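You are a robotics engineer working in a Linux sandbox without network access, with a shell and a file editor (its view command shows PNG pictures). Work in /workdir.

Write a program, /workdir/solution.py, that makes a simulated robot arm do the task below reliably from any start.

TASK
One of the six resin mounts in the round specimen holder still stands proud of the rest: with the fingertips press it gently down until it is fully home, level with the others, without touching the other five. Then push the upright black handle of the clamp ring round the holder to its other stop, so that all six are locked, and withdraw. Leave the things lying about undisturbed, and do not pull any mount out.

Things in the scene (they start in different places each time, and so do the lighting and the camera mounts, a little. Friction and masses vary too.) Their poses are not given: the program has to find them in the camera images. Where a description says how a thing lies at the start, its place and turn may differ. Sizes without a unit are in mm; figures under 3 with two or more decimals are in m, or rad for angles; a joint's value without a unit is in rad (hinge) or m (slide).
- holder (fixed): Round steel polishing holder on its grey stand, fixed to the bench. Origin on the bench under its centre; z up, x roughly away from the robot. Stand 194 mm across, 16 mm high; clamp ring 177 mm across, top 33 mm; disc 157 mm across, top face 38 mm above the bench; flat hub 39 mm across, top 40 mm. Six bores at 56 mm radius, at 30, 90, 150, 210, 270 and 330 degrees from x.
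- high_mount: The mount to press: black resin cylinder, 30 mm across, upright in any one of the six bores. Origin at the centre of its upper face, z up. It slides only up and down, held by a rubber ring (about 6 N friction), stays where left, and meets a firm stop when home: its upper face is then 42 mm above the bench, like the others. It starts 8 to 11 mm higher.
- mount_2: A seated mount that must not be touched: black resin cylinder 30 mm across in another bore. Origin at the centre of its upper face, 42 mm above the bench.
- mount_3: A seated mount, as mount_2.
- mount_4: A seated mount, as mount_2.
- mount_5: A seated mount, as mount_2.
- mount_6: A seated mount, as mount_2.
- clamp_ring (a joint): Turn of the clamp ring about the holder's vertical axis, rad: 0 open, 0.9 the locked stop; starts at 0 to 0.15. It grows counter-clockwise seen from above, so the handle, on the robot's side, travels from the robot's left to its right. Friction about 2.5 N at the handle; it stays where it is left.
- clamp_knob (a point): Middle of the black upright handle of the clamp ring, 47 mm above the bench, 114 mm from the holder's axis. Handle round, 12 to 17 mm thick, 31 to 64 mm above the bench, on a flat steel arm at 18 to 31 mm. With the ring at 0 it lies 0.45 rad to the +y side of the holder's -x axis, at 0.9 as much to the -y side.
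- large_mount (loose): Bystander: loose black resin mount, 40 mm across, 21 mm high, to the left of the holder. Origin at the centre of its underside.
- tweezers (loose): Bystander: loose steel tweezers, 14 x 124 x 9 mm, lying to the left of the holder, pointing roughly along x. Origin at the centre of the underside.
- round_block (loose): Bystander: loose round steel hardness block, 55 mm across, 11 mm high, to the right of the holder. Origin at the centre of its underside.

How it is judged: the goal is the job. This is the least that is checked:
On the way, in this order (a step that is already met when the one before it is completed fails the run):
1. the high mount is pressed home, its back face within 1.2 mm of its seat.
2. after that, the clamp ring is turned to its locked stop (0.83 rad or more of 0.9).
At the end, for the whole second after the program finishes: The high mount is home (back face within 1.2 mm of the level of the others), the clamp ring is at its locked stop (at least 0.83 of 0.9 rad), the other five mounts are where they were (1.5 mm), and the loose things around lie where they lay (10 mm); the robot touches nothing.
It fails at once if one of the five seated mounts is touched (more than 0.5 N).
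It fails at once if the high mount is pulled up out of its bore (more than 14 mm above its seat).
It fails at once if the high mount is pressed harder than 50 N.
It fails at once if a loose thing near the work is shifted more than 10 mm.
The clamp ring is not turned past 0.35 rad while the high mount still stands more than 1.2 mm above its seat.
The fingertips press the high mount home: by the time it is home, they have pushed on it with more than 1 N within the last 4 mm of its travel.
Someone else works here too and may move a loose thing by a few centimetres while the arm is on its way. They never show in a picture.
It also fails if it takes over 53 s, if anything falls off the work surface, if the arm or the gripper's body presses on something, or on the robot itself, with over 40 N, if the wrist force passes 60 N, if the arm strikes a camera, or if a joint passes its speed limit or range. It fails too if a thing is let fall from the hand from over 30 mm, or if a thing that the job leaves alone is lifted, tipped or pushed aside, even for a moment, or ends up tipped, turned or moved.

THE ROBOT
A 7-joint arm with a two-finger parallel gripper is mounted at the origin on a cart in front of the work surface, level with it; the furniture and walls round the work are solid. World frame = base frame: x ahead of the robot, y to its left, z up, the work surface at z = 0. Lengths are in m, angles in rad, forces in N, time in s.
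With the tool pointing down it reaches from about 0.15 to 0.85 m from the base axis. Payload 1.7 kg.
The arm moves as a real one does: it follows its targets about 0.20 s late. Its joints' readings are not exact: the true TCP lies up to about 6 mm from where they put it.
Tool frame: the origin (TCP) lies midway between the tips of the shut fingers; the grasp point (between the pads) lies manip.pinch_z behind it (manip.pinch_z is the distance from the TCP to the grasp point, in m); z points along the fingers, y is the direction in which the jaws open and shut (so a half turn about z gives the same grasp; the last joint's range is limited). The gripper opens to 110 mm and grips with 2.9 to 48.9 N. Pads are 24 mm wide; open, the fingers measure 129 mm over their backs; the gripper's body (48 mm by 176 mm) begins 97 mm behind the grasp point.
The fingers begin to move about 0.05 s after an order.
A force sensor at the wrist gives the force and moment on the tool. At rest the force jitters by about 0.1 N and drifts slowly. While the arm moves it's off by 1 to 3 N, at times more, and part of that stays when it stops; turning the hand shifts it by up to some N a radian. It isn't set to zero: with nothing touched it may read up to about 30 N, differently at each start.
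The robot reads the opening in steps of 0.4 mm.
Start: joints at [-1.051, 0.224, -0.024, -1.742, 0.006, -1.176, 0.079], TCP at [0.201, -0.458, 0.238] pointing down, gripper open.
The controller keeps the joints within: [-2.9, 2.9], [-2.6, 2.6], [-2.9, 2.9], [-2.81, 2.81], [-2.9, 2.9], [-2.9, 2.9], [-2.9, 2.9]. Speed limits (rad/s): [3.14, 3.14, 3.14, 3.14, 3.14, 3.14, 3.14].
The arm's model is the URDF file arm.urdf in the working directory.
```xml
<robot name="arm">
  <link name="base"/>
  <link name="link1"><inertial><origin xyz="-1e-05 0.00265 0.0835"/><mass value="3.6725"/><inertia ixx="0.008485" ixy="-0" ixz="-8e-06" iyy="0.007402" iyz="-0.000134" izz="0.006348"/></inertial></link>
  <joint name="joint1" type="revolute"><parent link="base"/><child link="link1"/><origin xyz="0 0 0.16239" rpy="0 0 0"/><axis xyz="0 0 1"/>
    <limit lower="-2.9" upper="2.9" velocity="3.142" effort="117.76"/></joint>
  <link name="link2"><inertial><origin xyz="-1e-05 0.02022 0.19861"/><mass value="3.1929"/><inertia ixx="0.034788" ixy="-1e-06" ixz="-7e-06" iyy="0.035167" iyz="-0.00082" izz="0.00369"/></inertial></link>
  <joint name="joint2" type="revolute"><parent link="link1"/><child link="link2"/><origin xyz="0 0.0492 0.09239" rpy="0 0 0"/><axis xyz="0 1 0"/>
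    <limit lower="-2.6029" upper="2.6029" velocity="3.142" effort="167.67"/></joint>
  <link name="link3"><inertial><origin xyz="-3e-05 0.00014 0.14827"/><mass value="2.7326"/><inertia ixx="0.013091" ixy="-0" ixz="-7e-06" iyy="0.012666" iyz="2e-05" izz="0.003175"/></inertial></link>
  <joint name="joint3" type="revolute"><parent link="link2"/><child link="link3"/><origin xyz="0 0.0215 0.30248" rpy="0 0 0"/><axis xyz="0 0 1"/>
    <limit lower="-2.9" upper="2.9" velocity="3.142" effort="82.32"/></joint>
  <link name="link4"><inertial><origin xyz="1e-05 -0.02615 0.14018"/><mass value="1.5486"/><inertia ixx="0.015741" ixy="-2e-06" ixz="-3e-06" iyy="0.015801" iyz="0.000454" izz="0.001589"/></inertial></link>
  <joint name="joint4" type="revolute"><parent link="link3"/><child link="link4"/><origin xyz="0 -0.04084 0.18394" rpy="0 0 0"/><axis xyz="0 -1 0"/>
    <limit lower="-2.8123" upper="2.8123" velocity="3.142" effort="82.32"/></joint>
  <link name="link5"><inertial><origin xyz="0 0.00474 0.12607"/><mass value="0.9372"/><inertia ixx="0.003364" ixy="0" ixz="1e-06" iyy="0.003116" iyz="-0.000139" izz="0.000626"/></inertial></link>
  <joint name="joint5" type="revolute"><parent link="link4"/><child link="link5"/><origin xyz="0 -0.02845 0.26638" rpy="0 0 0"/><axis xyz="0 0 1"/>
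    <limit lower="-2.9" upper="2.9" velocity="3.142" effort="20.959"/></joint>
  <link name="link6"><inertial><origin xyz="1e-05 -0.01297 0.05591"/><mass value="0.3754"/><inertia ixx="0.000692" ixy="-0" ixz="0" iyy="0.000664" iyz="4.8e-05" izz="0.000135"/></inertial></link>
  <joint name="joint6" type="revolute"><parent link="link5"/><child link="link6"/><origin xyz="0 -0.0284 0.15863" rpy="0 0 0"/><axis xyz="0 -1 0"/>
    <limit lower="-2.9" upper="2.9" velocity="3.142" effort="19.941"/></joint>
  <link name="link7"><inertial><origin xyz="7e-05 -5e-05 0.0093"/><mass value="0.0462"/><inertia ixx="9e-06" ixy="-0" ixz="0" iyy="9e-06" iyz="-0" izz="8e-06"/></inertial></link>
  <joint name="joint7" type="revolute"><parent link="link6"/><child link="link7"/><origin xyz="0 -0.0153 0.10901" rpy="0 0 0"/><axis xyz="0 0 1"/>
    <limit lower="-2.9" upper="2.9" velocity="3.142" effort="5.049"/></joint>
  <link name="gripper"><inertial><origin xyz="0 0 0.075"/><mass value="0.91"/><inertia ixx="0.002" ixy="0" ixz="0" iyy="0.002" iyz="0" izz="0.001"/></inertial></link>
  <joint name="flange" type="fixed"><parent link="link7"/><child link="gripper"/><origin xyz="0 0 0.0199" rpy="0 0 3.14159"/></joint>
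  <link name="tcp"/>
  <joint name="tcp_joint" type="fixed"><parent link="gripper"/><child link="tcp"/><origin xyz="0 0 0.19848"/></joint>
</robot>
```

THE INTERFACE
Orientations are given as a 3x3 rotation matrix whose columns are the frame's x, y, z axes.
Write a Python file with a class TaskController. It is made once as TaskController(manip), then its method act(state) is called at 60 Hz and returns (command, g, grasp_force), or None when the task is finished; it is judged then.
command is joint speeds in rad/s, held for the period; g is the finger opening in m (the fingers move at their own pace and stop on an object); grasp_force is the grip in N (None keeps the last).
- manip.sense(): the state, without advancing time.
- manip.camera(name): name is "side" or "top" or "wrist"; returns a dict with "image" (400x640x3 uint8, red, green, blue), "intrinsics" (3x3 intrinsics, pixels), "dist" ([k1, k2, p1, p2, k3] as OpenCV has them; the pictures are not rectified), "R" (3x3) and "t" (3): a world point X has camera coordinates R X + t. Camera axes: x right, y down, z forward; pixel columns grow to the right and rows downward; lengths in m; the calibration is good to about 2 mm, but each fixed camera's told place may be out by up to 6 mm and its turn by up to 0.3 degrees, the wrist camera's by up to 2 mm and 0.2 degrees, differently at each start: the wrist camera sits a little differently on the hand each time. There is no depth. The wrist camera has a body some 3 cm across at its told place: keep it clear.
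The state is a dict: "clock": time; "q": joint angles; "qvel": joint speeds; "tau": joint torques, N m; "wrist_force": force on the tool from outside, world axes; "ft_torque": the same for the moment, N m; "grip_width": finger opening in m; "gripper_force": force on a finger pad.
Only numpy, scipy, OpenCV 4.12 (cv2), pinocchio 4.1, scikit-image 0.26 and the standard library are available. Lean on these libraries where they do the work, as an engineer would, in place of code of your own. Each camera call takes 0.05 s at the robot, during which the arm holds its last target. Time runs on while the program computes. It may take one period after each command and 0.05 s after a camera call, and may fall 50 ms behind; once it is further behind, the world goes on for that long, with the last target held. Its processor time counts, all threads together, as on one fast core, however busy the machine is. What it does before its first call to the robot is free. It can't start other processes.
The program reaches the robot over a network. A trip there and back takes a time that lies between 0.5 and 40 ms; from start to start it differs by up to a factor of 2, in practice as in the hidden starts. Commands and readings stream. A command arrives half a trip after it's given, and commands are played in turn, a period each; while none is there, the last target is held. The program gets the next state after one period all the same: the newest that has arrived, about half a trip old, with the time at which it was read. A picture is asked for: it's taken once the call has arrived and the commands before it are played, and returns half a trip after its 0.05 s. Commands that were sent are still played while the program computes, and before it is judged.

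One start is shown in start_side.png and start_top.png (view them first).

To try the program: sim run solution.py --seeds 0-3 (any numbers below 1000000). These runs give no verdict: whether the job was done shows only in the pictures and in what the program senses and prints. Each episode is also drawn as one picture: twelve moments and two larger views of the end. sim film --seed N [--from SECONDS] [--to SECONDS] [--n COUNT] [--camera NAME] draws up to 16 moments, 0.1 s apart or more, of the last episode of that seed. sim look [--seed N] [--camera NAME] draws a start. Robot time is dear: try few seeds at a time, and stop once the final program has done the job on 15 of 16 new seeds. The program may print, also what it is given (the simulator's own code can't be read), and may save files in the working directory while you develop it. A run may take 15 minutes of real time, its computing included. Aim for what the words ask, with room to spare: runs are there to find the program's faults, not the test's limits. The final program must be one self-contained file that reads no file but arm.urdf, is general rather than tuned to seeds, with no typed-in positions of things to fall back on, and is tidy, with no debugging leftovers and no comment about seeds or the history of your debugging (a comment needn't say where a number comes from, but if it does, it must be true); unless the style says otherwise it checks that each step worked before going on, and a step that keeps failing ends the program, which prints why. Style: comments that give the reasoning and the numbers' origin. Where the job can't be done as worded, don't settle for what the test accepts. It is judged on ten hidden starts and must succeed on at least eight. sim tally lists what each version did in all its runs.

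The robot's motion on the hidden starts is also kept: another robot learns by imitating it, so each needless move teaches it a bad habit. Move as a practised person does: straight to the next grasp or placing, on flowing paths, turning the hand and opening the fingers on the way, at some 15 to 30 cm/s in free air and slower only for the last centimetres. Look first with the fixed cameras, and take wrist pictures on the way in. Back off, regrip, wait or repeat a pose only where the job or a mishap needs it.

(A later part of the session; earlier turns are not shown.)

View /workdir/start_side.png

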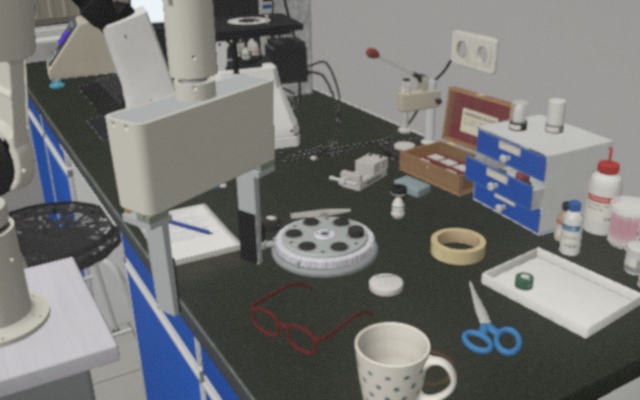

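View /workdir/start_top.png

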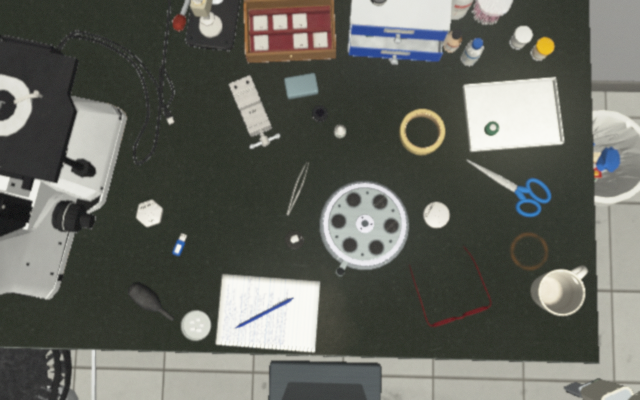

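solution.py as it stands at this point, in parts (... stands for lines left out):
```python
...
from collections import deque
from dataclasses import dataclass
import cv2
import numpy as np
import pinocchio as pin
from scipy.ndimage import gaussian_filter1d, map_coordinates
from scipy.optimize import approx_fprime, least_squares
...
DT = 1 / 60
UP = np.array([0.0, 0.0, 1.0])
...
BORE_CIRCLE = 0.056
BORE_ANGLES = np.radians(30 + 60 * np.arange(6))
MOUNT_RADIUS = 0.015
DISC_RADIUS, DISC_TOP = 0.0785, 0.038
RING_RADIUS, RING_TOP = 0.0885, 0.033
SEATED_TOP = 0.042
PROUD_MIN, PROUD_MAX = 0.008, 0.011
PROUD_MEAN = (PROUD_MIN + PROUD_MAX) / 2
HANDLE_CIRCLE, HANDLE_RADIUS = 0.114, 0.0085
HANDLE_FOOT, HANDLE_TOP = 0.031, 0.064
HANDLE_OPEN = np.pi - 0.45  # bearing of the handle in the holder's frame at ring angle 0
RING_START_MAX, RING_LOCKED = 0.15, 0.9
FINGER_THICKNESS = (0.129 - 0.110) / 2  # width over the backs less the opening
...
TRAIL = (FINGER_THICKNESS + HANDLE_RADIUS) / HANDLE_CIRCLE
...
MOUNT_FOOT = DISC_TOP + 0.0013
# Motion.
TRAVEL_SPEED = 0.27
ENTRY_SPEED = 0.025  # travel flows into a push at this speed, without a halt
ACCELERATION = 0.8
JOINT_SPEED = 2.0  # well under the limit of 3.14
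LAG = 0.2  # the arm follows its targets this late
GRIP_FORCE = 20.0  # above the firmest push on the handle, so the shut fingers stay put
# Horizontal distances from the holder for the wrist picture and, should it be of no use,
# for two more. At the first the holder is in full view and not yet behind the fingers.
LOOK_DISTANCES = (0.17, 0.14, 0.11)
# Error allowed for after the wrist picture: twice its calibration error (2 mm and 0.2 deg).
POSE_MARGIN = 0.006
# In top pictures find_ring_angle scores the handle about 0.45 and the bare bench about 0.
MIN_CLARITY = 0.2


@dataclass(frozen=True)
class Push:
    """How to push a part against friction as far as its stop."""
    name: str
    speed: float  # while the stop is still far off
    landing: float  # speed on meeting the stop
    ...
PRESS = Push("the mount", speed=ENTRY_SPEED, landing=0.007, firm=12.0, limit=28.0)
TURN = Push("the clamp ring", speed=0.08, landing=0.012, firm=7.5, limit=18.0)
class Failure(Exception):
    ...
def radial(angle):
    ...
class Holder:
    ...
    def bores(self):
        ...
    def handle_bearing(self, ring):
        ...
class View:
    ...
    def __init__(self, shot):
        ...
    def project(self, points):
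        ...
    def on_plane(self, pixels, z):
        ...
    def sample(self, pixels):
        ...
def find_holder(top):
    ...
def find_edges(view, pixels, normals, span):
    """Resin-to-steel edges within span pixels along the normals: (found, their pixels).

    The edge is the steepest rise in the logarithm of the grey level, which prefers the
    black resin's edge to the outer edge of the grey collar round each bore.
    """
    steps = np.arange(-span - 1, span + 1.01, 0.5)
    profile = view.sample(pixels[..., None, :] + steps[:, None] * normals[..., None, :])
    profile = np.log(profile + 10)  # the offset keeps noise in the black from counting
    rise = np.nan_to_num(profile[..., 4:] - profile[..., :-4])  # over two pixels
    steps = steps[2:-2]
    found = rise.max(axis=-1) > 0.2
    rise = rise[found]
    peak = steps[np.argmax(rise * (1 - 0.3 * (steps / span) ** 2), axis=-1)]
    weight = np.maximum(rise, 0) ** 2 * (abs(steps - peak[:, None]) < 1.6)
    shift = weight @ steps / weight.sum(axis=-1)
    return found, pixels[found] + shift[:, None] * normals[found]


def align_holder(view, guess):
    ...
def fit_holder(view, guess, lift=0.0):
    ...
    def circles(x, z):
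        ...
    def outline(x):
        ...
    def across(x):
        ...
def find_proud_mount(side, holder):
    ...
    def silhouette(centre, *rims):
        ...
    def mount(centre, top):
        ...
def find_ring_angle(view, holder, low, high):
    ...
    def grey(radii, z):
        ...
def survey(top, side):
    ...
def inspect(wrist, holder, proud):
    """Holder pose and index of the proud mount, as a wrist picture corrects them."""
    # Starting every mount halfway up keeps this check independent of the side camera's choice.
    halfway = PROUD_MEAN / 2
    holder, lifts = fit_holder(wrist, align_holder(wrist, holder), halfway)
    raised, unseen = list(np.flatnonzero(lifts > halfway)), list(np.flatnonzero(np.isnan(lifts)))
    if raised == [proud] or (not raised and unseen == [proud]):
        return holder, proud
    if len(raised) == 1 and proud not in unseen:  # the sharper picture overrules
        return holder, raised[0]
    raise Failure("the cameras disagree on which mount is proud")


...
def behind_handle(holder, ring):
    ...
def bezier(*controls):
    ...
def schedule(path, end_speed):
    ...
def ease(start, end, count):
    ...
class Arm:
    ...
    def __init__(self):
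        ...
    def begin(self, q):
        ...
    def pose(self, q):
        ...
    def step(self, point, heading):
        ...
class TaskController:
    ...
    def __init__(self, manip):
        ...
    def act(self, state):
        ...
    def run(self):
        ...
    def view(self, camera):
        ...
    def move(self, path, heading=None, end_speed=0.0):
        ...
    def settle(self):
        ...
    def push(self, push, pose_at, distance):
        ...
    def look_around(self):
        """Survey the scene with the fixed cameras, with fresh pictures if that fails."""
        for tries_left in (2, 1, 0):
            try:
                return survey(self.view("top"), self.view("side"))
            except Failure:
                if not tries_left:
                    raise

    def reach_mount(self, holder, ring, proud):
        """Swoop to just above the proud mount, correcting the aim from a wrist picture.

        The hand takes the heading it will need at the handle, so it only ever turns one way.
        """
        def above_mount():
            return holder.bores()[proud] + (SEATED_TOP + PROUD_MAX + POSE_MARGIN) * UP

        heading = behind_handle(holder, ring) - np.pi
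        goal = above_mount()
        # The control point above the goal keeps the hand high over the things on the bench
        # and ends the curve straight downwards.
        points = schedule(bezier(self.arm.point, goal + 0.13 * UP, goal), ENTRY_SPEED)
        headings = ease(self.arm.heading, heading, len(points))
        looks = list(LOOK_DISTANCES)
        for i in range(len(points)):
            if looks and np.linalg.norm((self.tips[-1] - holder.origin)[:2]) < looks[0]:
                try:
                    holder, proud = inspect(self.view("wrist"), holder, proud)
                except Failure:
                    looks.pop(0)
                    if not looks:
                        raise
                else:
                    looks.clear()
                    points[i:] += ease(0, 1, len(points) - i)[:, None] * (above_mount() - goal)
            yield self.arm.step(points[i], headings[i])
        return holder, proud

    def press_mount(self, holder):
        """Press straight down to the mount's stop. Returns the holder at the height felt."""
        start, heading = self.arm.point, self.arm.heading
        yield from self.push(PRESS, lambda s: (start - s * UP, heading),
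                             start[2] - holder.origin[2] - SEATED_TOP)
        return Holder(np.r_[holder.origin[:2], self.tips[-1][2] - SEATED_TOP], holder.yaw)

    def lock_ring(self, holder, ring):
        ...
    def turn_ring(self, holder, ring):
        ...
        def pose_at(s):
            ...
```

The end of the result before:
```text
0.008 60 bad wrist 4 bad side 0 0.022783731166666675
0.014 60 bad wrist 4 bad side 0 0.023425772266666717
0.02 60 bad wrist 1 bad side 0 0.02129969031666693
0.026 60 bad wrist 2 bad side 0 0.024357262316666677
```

```bash
cd /workdir; mkdir -p d/old; mv d/r_* d/old; cat > audit.py <<'E'
import pickle,glob,numpy as np
from solution import *
np.set_printoptions(precision=1,suppress=True,linewidth=220)
A=Arm();crops=[]
for f in sorted(glob.glob('d/r_*')):
    L=pickle.load(open(f,'rb'));C=L['cam'];V=[View(c[2]) for c in C]
    h0,r,k0=survey(V[0],V[1]);h,k=inspect(V[2],h0,k0)
    _,l0=fit_holder(V[2],h,.00475)
    hs,_=fit_holder(V[-2],align_holder(V[-2],h0))
    T=[A.pose(s['q']) for s in L['st']];P=np.array([t.translation for t in T])
    def gap(t,c,rad):
        d=abs(t.actInv(np.r_[c[:2],t.translation[2]])[:2])-[.012,.0095]
        return np.linalg.norm(np.maximum(d,0))-rad
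    on=np.linalg.norm((P-h.bores()[k])[:,:2],axis=1)<.01
    i0=np.argmin(np.where(on,P[:,2],9));dz=P[i0,2]-.042
    F=np.array([s['wrist_force'] for s in L['st']])[:,2]
    ia=np.flatnonzero(P[:,2]<P[i0,2]+.015)[0];z=F[ia-6:ia+4].mean();ic=ia+np.flatnonzero(F[ia:]>z+2.5)[0]
    gm=min(np.hypot(max(gap(t,b,.015),0),max(t.translation[2]-dz-.042,0)) for t in T[::2] for j,b in enumerate(h.bores()) if j!=k)
    H=h.origin+.114*radial(h.handle_bearing(r))
    ih=i0+40+np.flatnonzero(P[i0+40:,2]>.08)[0];il=ih+np.flatnonzero(P[ih:,2]-dz<.055)[0]
    gh=min(np.hypot(max(gap(t,H,.0085),0),max(t.translation[2]-dz-.064,0)) for t in T[:il])
    try: he,_=fit_holder(V[-1],h); re=find_ring_angle(V[-1],he,0,1)
    except Failure: re=(np.nan,np.nan)
    print(f[-10:-4],'pics',len(C)-2,'k',k0,k,'yaw %.2f r0 %.2f'%(h.yaw,r),'lift %.1f travel %.1f zerr %.1f'%(l0[k]*1e3,(P[ic,2]-P[i0,2])*1e3,(dz-h.origin[2])*1e3),'gap mounts %.0f handle %.0f'%(gm*1e3,gh*1e3),'ring %.3f clar %.2f'%re,(h.origin-h0.origin)*1e3)
    row=[]
    u,v=V[-2].project(hs.origin+.03*UP).astype(int)
    for c in (C[1],C[-2]): row.append(cv2.resize(c[2]['image'][v-32:v+36,u-70:u+60],None,fx=3,fy=3,interpolation=cv2.INTER_CUBIC))
    crops.append(np.vstack(row))
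while len(crops)%4: crops.append(crops[0]*0)
cv2.imwrite('a.png',np.vstack([np.hstack(crops[i:i+4]) for i in range(0,len(crops),4)])[...,::-1])
E
cat solution.py wrap.txt > dev.py && sim run dev.py --seeds 100-107 | grep -v drawn; python3 audit.py
```

View /workdir/a.png

```text
seed 100: ran (10.91 s)
  peaks (forces smoothed over 0.04 s; joint_speed as a share of its limit): {'wrist_N': 18.68, 'joint_speed': 0.26}
  printed:
    Done: the mount is home and the clamp ring is at 0.91 rad.
    d/r_1799215059_95979.pkl
seed 101: ran (11.24 s)
  peaks (forces smoothed over 0.04 s; joint_speed as a share of its limit): {'wrist_N': 16.75, 'joint_speed': 0.25}
  printed:
    Done: the mount is home and the clamp ring is at 0.90 rad.
    d/r_1799215056_85342.pkl
seed 102: ran (9.98 s)
  peaks (forces smoothed over 0.04 s; joint_speed as a share of its limit): {'wrist_N': 17.26, 'joint_speed': 0.25}
  printed:
    Done: the mount is home and the clamp ring is at 0.88 rad.
    d/r_1799215055_82341.pkl
seed 103: ran (10.15 s)
  peaks (forces smoothed over 0.04 s; joint_speed as a share of its limit): {'wrist_N': 17.85, 'joint_speed': 0.25}
  printed:
    Done: the mount is home and the clamp ring is at 0.90 rad.
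    d/r_1799215055_19359.pkl
seed 104: ran (11.05 s)
  peaks (forces smoothed over 0.04 s; joint_speed as a share of its limit): {'wrist_N': 17.25, 'joint_speed': 0.25}
  printed:
    Done: the mount is home and the clamp ring is at 0.90 rad.
    d/r_1799215072_15852.pkl
seed 105: ran (10.77 s)
  peaks (forces smoothed over 0.04 s; joint_speed as a share of its limit): {'wrist_N': 16.45, 'joint_speed': 0.25}
  printed:
    Done: the mount is home and the clamp ring is at 0.90 rad.
    d/r_1799215072_34097.pkl
seed 106: ran (10.45 s)
  peaks (forces smoothed over 0.04 s; joint_speed as a share of its limit): {'wrist_N': 18.82, 'joint_speed': 0.26}
  printed:
    Done: the mount is home and the clamp ring is at 0.88 rad.
    d/r_1799215073_7947.pkl
seed 107: ran (10.33 s)
  peaks (forces smoothed over 0.04 s; joint_speed as a share of its limit): {'wrist_N': 20.05, 'joint_speed': 0.26}
  printed:
    Done: the mount is home and the clamp ring is at 0.89 rad.
    d/r_1799215075_7290.pkl
8 run
_19359 pics 4 k 3 3 yaw -0.12 r0 0.04 lift 9.3 travel 9.9 zerr -0.6 gap mounts 26 handle 9 ring 0.898 clar 0.45 [  1.8 -15.3   3.8]
_82341 pics 4 k 3 3 yaw -0.35 r0 0.08 lift 7.7 travel 8.3 zerr 0.9 gap mounts 27 handle 10 ring 0.898 clar 0.51 [-1.7 -8.3  0.5]
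_85342 pics 4 k 0 0 yaw 0.20 r0 0.06 lift 9.0 travel 9.3 zerr -1.2 gap mounts 26 handle 11 ring 0.898 clar 0.52 [ 3.9 -2.   3.6]
Traceback (most recent call last):
  File "/workdir/audit.py", line 7, in <module>
    h0,r,k0=survey(V[0],V[1]);h,k=inspect(V[2],h0,k0)
                                  ~~~~~~~^^^^^^^^^^^^
  File "/workdir/solution.py", line 318, in inspect
    raise Failure("the cameras disagree on which mount is proud")
solution.Failure: the cameras disagree on which mount is proud
```

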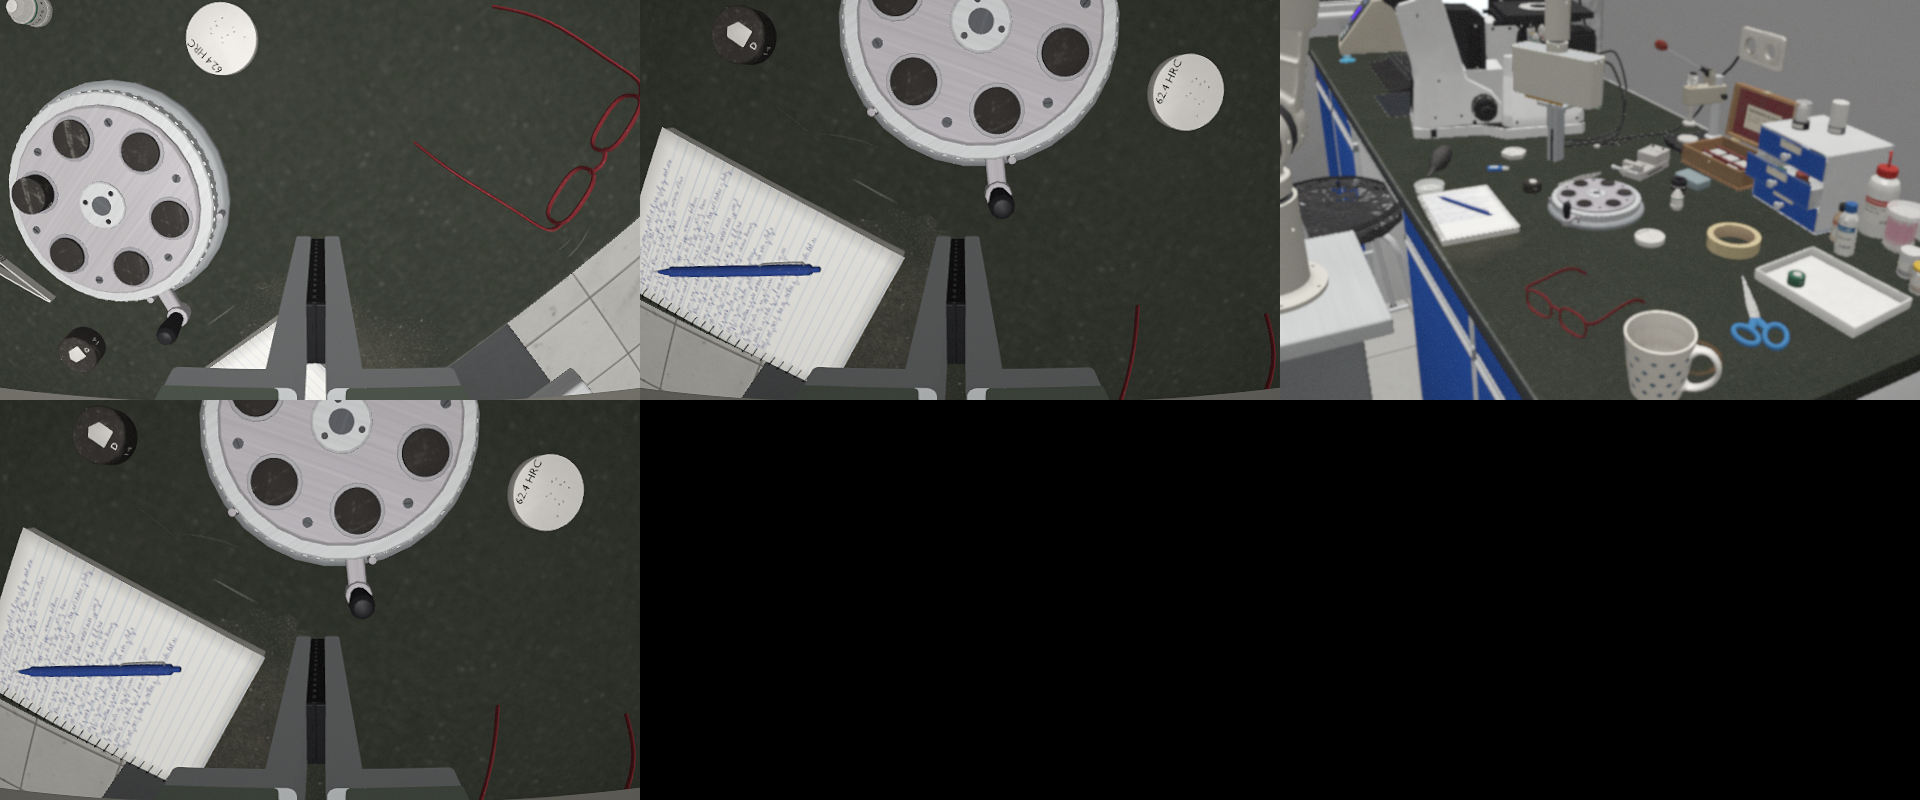

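```bash
cd /workdir; cat > t2.py <<'E'
import pickle,glob,numpy as np
from solution import *
np.set_printoptions(precision=1,suppress=True,linewidth=220)
I=[]
for f in sorted(glob.glob('d/r_*')):
    C=pickle.load(open(f,'rb'))['cam'];V=[View(c[2]) for c in C]
    h0,r,k0=survey(V[0],V[1])
    for v,c in zip(V[2:-3],C[2:]):
        h,l=fit_holder(v,align_holder(v,h0),.00475);print(f[-10:],k0,l*1e3,h.origin*1e3)
        if len(C)>6: I.append(cv2.resize(c[2]['image'][60:,:330],None,fx=2.5,fy=2.5,interpolation=cv2.INTER_NEAREST))
cv2.imwrite('b.png',np.hstack(I[:2])[...,::-1])
E
python3 t2.py
```

View /workdir/b.png

```text
_19359.pkl 3 [ 0.  -0.3 -0.5  9.4 -0.2 -0. ] [601.6 -83.5   2.4]
_82341.pkl 3 [ 0.2 -0.3 -0.5  7.7 -0.2  0.1] [612.8 -25.7   0.8]
_85342.pkl 0 [ 9.  -0.1 -0.4 -0.1 -0.2  0.2] [605.4  90.6   3.2]
_95979.pkl 0 [ 4.7 -4.3 -4.1  nan -6.9 -5.8] [566.8  24.6   2.6]
_95979.pkl 0 [ 5.6 -3.  -2.4 -2.6 -6.9 -4.7] [566.7  24.4   2. ]
_15852.pkl 0 [ 8.7 -0.5 -0.3 -0.2 -0.4 -0.1] [616.9  68.4   3.1]
_34097.pkl 5 [-0.2 -0.4 -0.4 -0.6 -1.   8.2] [590.4  76.6   2. ]
3_7947.pkl 2 [ 0.3  0.1 10.2 -0.  -0.3  0.2] [582.8 -60.4   3.8]
5_7290.pkl 1 [-0.   7.9 -0.5 -0.3  0.   0.3] [557.8 -59.4   2.5]
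```

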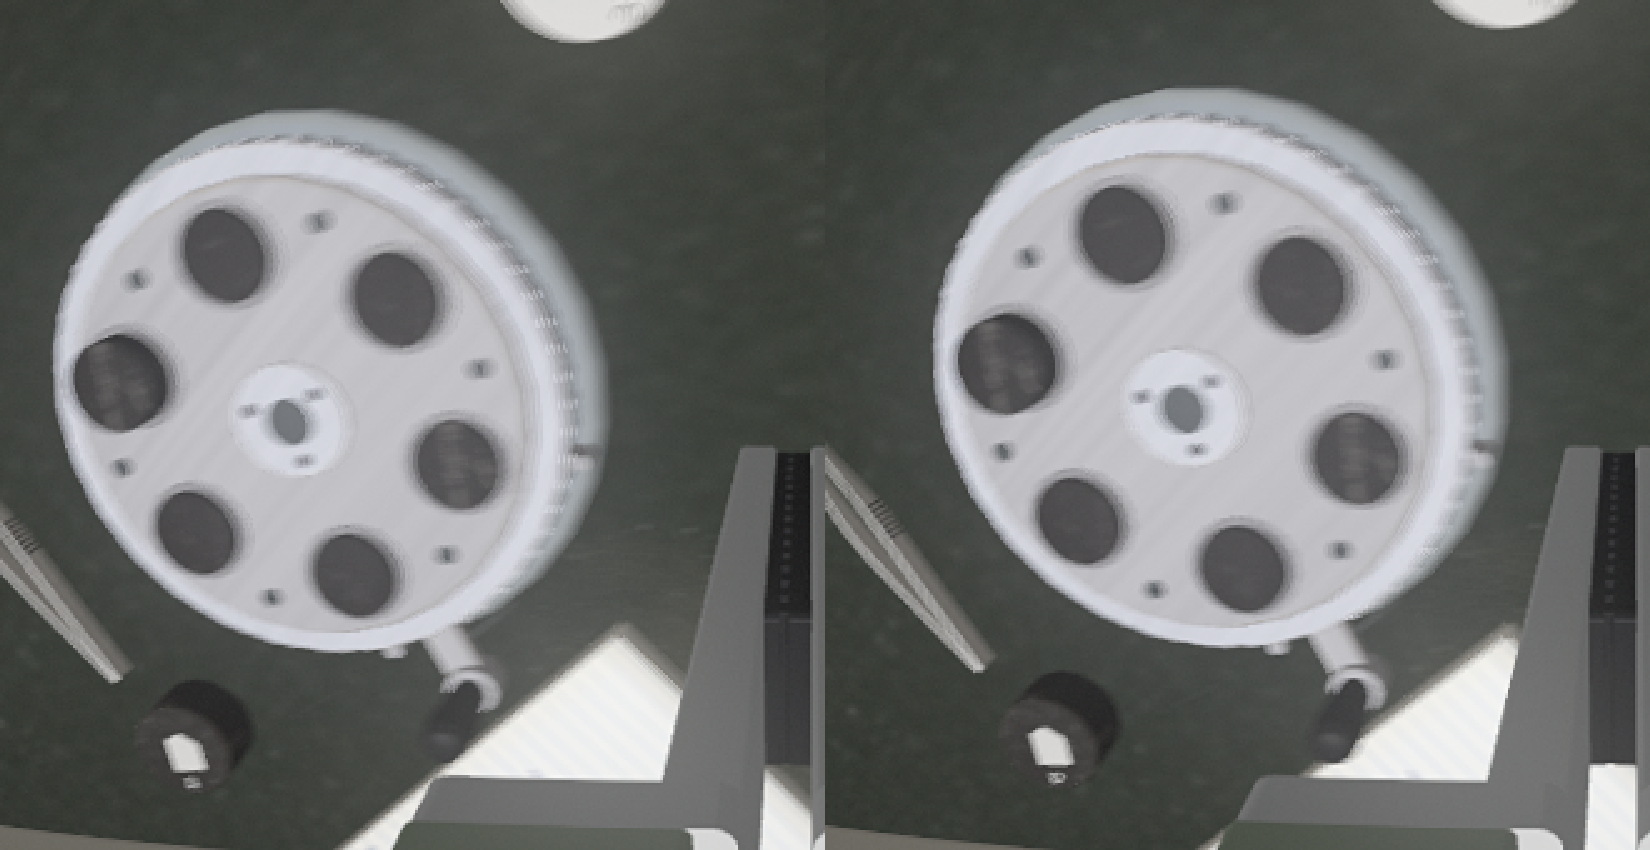

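```bash
cd /workdir; python3 - <<'E'
s=open('solution.py').read()
def rep(a,b):
    global s
    assert s.count(a)==1,a
    s=s.replace(a,b)
rep('''    raised, unseen = list(''','''    lifts -= np.nanmedian(lifts)  # motion blur shrinks all outlines and so lowers all lifts
    raised, unseen = list(''')
rep('the sharper picture overrules','the closer camera overrules')
rep('''# Horizontal distances from the holder for the wrist picture and, should it be of no use,
# for two more. At the first the holder is in full view and not yet behind the fingers.
LOOK_DISTANCES = (0.17, 0.14, 0.11)
''','''# This far from the holder's axis, the wrist camera has it in full view beside the fingers.
LOOK_DISTANCE = 0.17
''')
rep("twice its calibration error","about twice that camera's own")
a=s.index('        looks = list(LOOK'); b=s.index('    def press_mount')
s=s[:a]+'''        done = 0
        while done < len(points) - 3:
            if np.linalg.norm((self.tips[-1] - holder.origin)[:2]) < LOOK_DISTANCE:
                break
            yield self.arm.step(points[done], headings[done])
            done += 1
        else:
            raise Failure("the arm does not get to the holder")

        holder, proud, halted = yield from self.look_closely(holder, proud)
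        rest = points[done:] + ease(0, 1, len(points) - done)[:, None] * (above_mount() - goal)
        if halted:
            yield from self.move(np.vstack([self.arm.point, rest]), heading, ENTRY_SPEED)
        else:
            for point, turn in zip(rest, headings[done:]):
                yield self.arm.step(point, turn)
        return holder, proud

    def look_closely(self, holder, proud):
        """Inspect the holder in passing; halt for a sharper picture only if that fails."""
        for attempt in range(ATTEMPTS):
            try:
                return (*inspect(self.view("wrist"), holder, proud), attempt > 0)
            except Failure:
                if attempt == ATTEMPTS - 1:
                    raise
            yield from self.settle()

'''+s[b:]
rep('for tries_left in (2, 1, 0):','for attempt in range(ATTEMPTS):')
rep('if not tries_left:','if attempt == ATTEMPTS - 1:')
rep('MIN_CLARITY = 0.2\n','MIN_CLARITY = 0.2\nATTEMPTS = 3  # pictures tried before a look counts as failed\n')
rep('''stay put
''','''stay put

# Looking.
''')
open('solution.py','w').write(s)
E
cat > t3.py <<'E'
import pickle,glob,numpy as np
from solution import *
D=[pickle.load(open(f,'rb'))['cam'] for f in sorted(glob.glob('d/r_*')+glob.glob('d/old/r_*'))]
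for n,haze in ((1,0),(5,0),(9,0),(13,0),(1,.4),(7,.4)):
    ref=wrong=0;e=[]
    for C in D:
        top,side,w=[View(c[2]) for c in C[:3]]
        h,r,k=survey(top,side);hw,kw=inspect(w,h,k);assert k==kw
        w.grey=((cv2.blur(w.grey**2.2,(n,1)))**(1/2.2))*(1-haze)+haze*150
        try:
            h2,k2=inspect(w,h,k);wrong+=k2!=k;e.append(abs(h2.origin-hw.origin))
        except Failure: ref+=1
    print(n,haze,'of',len(D),'refused',ref,'wrong',wrong,np.max(e,axis=0).round(4) if e else '')
E
python3 t3.py; python3 audit.py
```

View /workdir/a.png

```text
1 0 of 13 refused 0 wrong 0 [0. 0. 0.]
5 0 of 13 refused 0 wrong 0 [0.0005 0.0009 0.0015]
9 0 of 13 refused 3 wrong 0 [0.0006 0.0011 0.0026]
13 0 of 13 refused 5 wrong 0 [0.001  0.0019 0.007 ]
1 0.4 of 13 refused 1 wrong 0 [0.     0.     0.0001]
7 0.4 of 13 refused 3 wrong 0 [0.0003 0.0005 0.0021]
_19359 pics 4 k 3 3 yaw -0.12 r0 0.04 lift 9.3 travel 9.9 zerr -0.6 gap mounts 26 handle 9 ring 0.898 clar 0.45 [  1.8 -15.3   3.8]
_82341 pics 4 k 3 3 yaw -0.35 r0 0.08 lift 7.7 travel 8.3 zerr 0.9 gap mounts 27 handle 10 ring 0.898 clar 0.51 [-1.7 -8.3  0.5]
_85342 pics 4 k 0 0 yaw 0.20 r0 0.06 lift 9.0 travel 9.3 zerr -1.2 gap mounts 26 handle 11 ring 0.898 clar 0.52 [ 3.9 -2.   3.6]
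_95979 pics 5 k 0 0 yaw 0.03 r0 0.08 lift 4.7 travel 9.5 zerr -0.7 gap mounts 26 handle 11 ring 0.898 clar 0.47 [ 7.4 10.1  2.4]
_15852 pics 4 k 0 0 yaw 0.39 r0 0.09 lift 8.7 travel 9.3 zerr -1.2 gap mounts 26 handle 11 ring 0.898 clar 0.46 [10.7 -3.8  5.2]
_34097 pics 4 k 5 5 yaw 0.16 r0 0.03 lift 8.1 travel 8.5 zerr -0.0 gap mounts 26 handle 10 ring 0.898 clar 0.48 [ -0.8 -11.2   2.4]
3_7947 pics 4 k 2 2 yaw -0.08 r0 0.04 lift 10.2 travel 10.8 zerr -2.1 gap mounts 26 handle 10 ring 0.896 clar 0.50 [4.7 0.2 6.6]
5_7290 pics 4 k 1 1 yaw 0.17 r0 0.02 lift 7.9 travel 8.6 zerr -0.8 gap mounts 27 handle 11 ring 0.898 clar 0.57 [7.1 0.6 3.4]
```

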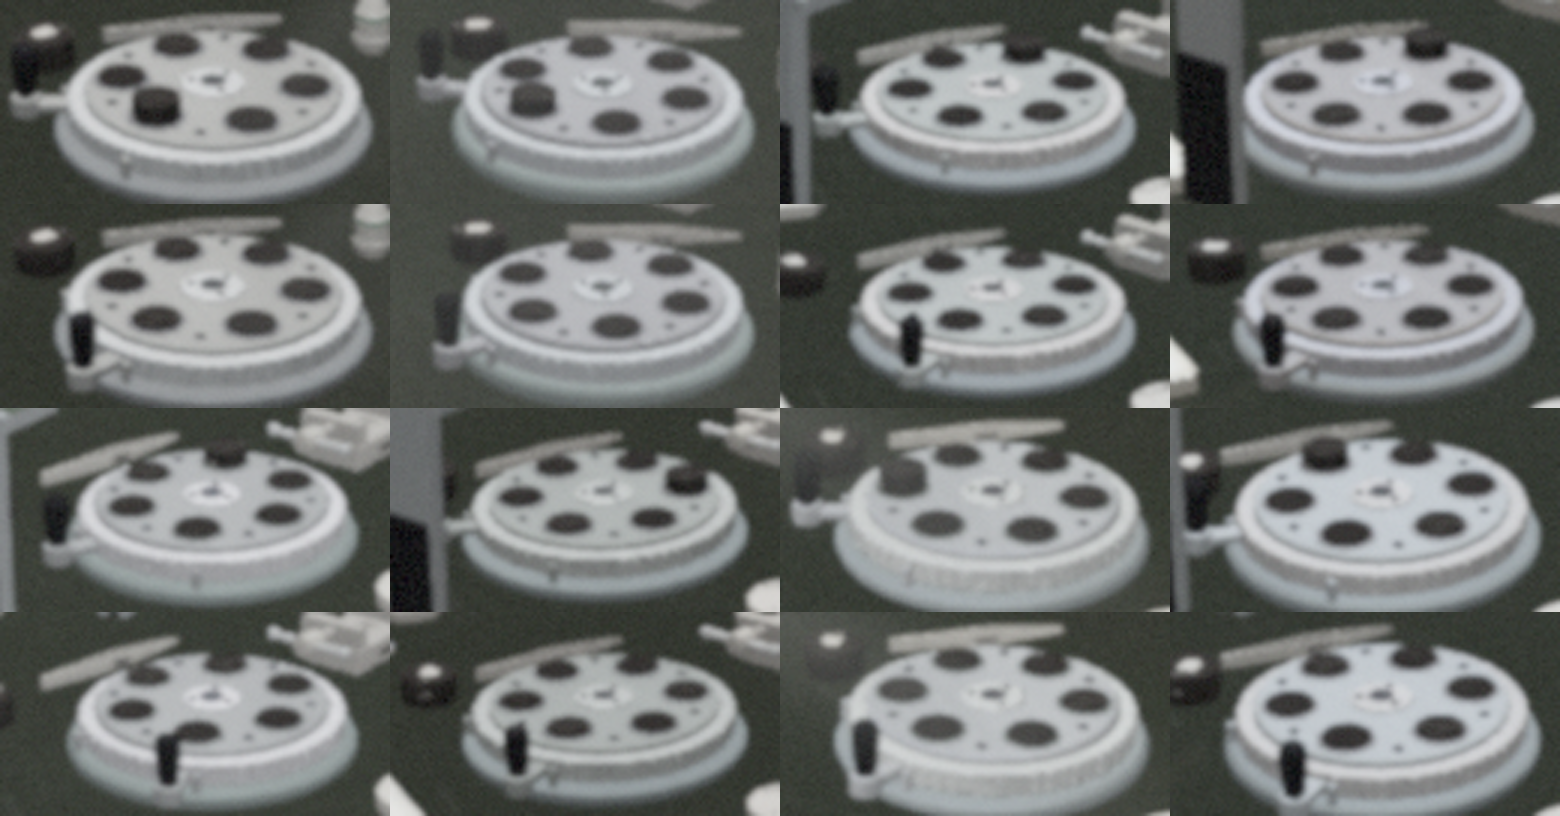

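```bash
cd /workdir; python3 - <<'E'
s=open('solution.py').read()
def rep(a,b):
    global s
    assert s.count(a)==1,a
    s=s.replace(a,b)
rep('rise.max(axis=-1) > 0.2','rise.max(axis=-1) > 0.1  # low enough for a hazy or blurred picture')
rep('''bare bench about 0.
MIN_CLARITY = 0.2''','''bare bench about 0.
# The threshold is nearer the latter because haze lowers the contrast.
MIN_CLARITY = 0.12''')
a=s.index('        done = 0\n'); b=s.index('        else:\n            raise Failure("the arm does not')
s=s[:a]+'''        for done, (point, turn) in enumerate(zip(points, headings)):
            if np.linalg.norm((self.tips[-1] - holder.origin)[:2]) < LOOK_DISTANCE:
                break
            yield self.arm.step(point, turn)
'''+s[b:]
rep('''        rest = points[done:]''','''        # The correction is blended into what is left of the curve.
        rest = points[done:]''')
open('solution.py','w').write(s)
E
cat >> t3.py <<'E'
for haze in (.3,.5):
    ref=wrong=0;e=[]
    for C in D:
        top,side=[View(c[2]) for c in C[:2]]
        h,r,k=survey(top,side)
        for v in (top,side): v.grey=cv2.GaussianBlur(v.grey,(0,0),.7)*(1-haze)+haze*150+np.random.normal(0,2,v.grey.shape).astype('f4')
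        try:
            h2,r2,k2=survey(top,side);wrong+=k2!=k;e.append(abs(np.r_[h2.origin-h.origin,h2.yaw-h.yaw,r2-r]))
        except Failure as x: ref+=1;print(x)
    print('fixed',haze,ref,wrong,np.max(e,axis=0).round(4))
E
python3 t3.py
cat solution.py - > fault.py <<'E'

_i=inspect;_n=[0,0]
def inspect(*a):
    _n[0]+=1
    if _n[0]==1: raise Failure('forced')
    return _i(*a)
_p=TaskController.push
def _push(s,push,pose_at,d):
    if push is TURN and not _n[1]:
        _n[1]=1
        for i,c in zip(range(55),_p(s,push,pose_at,d)): yield c
    else:
        print(push.name,round(d,3),'looks',_n[0]); yield from _p(s,push,pose_at,d)
TaskController.push=_push
E
sim run fault.py --seeds 5
```

```text
1 0 of 13 refused 0 wrong 0 [0. 0. 0.]
5 0 of 13 refused 0 wrong 0 [0.0004 0.0006 0.0015]
9 0 of 13 refused 2 wrong 0 [0.0006 0.0011 0.0033]
13 0 of 13 refused 2 wrong 0 [0.0011 0.0021 0.0076]
1 0.4 of 13 refused 0 wrong 0 [0.     0.     0.0001]
7 0.4 of 13 refused 0 wrong 0 [0.0005 0.0011 0.0024]
fixed 0.3 0 0 [0.0001 0.     0.0006 0.0006 0.002 ]
fixed 0.5 0 0 [0.0002 0.0001 0.0012 0.0013 0.002 ]
seed 5: ran (13.18 s)
  peaks (forces smoothed over 0.04 s; joint_speed as a share of its limit): {'wrist_N': 20.43, 'joint_speed': 0.25}
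  printed:
    the mount 0.017 looks 2
    the clamp ring 0.051 looks 2
    Done: the mount is home and the clamp ring is at 0.88 rad.
seed 5 drawn, picture: /workdir/pics/film_21_5.png
1 run
```

```bash
cd /workdir; grep -n "DBG\|seed" solution.py; sim run solution.py --seeds 200-215 > final.txt; grep -v "drawn\|printed" final.txt; python3 - <<'E'
import re,cv2,numpy as np
F=re.findall(r'picture: (\S+)',open('final.txt').read());print(len(F))
I=[cv2.resize(cv2.imread(f)[675:1000,:600],None,fx=.75,fy=.75,interpolation=cv2.INTER_AREA) for f in F]
while len(I)%4:I.append(I[0]*0)
if I: cv2.imwrite('a.png',np.vstack([np.hstack(I[i:i+4]) for i in range(0,len(I),4)]))
E
sim tally
```

```text
seed 200: ran (10.8 s)
  peaks (forces smoothed over 0.04 s; joint_speed as a share of its limit): {'wrist_N': 16.56, 'joint_speed': 0.25}
    Done: the mount is home and the clamp ring is at 0.88 rad.
seed 201: ran (10.2 s)
  peaks (forces smoothed over 0.04 s; joint_speed as a share of its limit): {'wrist_N': 17.97, 'joint_speed': 0.26}
    Done: the mount is home and the clamp ring is at 0.88 rad.
seed 202: ran (10.22 s)
  peaks (forces smoothed over 0.04 s; joint_speed as a share of its limit): {'wrist_N': 19.42, 'joint_speed': 0.26}
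    Done: the mount is home and the clamp ring is at 0.90 rad.
seed 203: ran (9.79 s)
  peaks (forces smoothed over 0.04 s; joint_speed as a share of its limit): {'wrist_N': 19.23, 'joint_speed': 0.26}
    Done: the mount is home and the clamp ring is at 0.90 rad.
seed 204: ran (10.62 s)
  peaks (forces smoothed over 0.04 s; joint_speed as a share of its limit): {'wrist_N': 19.82, 'joint_speed': 0.25}
    Done: the mount is home and the clamp ring is at 0.88 rad.
seed 205: ran (10.4 s)
  peaks (forces smoothed over 0.04 s; joint_speed as a share of its limit): {'wrist_N': 17.64, 'joint_speed': 0.25}
    Done: the mount is home and the clamp ring is at 0.87 rad.
seed 206: ran (10.5 s)
  peaks (forces smoothed over 0.04 s; joint_speed as a share of its limit): {'wrist_N': 17.07, 'joint_speed': 0.25}
    Done: the mount is home and the clamp ring is at 0.89 rad.
seed 207: ran (10.13 s)
  peaks (forces smoothed over 0.04 s; joint_speed as a share of its limit): {'wrist_N': 17.27, 'joint_speed': 0.25}
    Done: the mount is home and the clamp ring is at 0.87 rad.
seed 208: ran (10.15 s)
  peaks (forces smoothed over 0.04 s; joint_speed as a share of its limit): {'wrist_N': 18.56, 'joint_speed': 0.26}
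    Done: the mount is home and the clamp ring is at 0.88 rad.
seed 209: ran (10.6 s)
  peaks (forces smoothed over 0.04 s; joint_speed as a share of its limit): {'wrist_N': 17.58, 'joint_speed': 0.25}
    Done: the mount is home and the clamp ring is at 0.88 rad.
seed 210: ran (10.16 s)
  peaks (forces smoothed over 0.04 s; joint_speed as a share of its limit): {'wrist_N': 17.6, 'joint_speed': 0.26}
    Done: the mount is home and the clamp ring is at 0.91 rad.
seed 211: ran (9.95 s)
  peaks (forces smoothed over 0.04 s; joint_speed as a share of its limit): {'wrist_N': 19.16, 'joint_speed': 0.26}
    Done: the mount is home and the clamp ring is at 0.89 rad.
seed 212: ran (10.97 s)
  peaks (forces smoothed over 0.04 s; joint_speed as a share of its limit): {'wrist_N': 19.11, 'joint_speed': 0.26}
    Done: the mount is home and the clamp ring is at 0.90 rad.
seed 213: ran (10.32 s)
  peaks (forces smoothed over 0.04 s; joint_speed as a share of its limit): {'wrist_N': 17.37, 'joint_speed': 0.25}
    Done: the mount is home and the clamp ring is at 0.88 rad.
seed 214: ran (10.0 s)
  peaks (forces smoothed over 0.04 s; joint_speed as a share of its limit): {'wrist_N': 20.2, 'joint_speed': 0.26}
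    Done: the mount is home and the clamp ring is at 0.89 rad.
seed 215: ran (9.78 s)
  peaks (forces smoothed over 0.04 s; joint_speed as a share of its limit): {'wrist_N': 18.16, 'joint_speed': 0.26}
    Done: the mount is home and the clamp ring is at 0.89 rad.
16 run
16
version 1, probe0.py: 6 runs, on seeds 0-5; peak wrist force 0 N, highest fall 0 mm, largest shift of a thing to be left alone 0 mm
version 2, dev.py: 2 runs, on seeds 0-1; peak wrist force 19 N, highest fall 0 mm, largest shift of a thing to be left alone 0 mm
version 3, dev.py: 4 runs, on seeds 1-4; peak wrist force 18 N, highest fall 0 mm, largest shift of a thing to be left alone 0 mm
version 4, dev.py: 8 runs, on seeds 100-107; peak wrist force 20 N, highest fall 0 mm, largest shift of a thing to be left alone 0 mm
version 5, fault.py: 1 runs, on seeds 5; peak wrist force 20 N, highest fall 0 mm, largest shift of a thing to be left alone 0 mm
version 6, solution.py as it stands: 16 runs, on seeds 200-215; peak wrist force 20 N, highest fall 0 mm, largest shift of a thing to be left alone 0 mm
```

View /workdir/a.png

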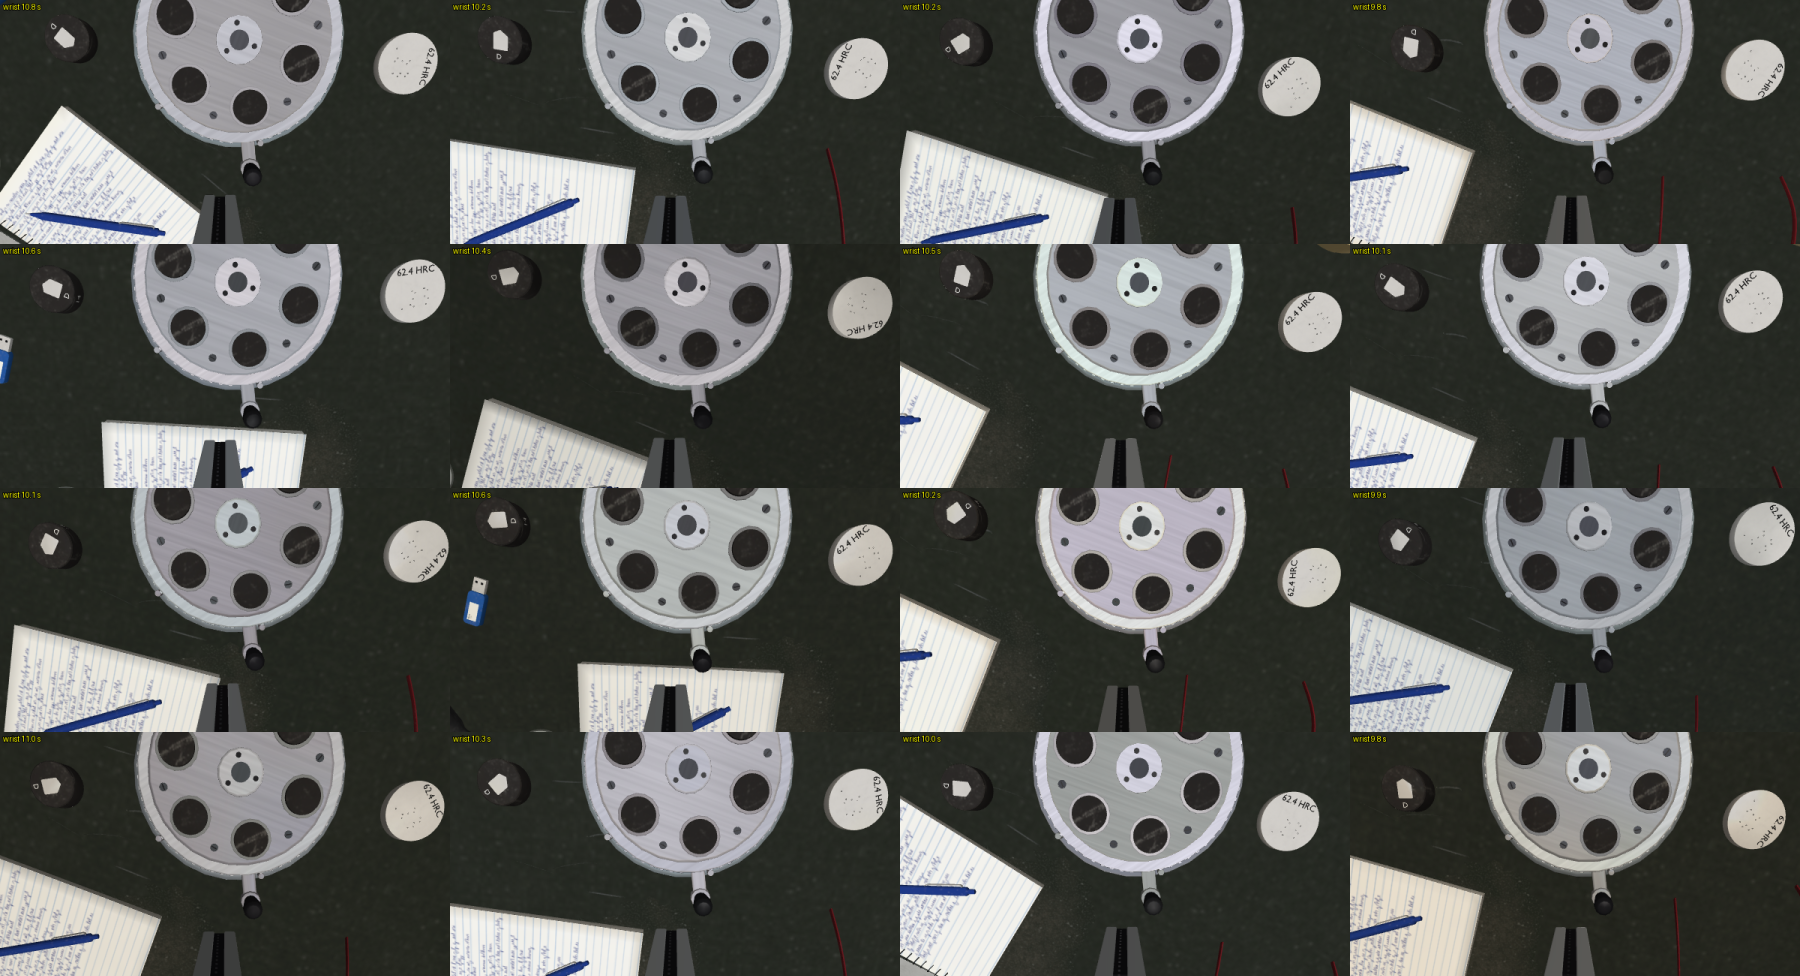

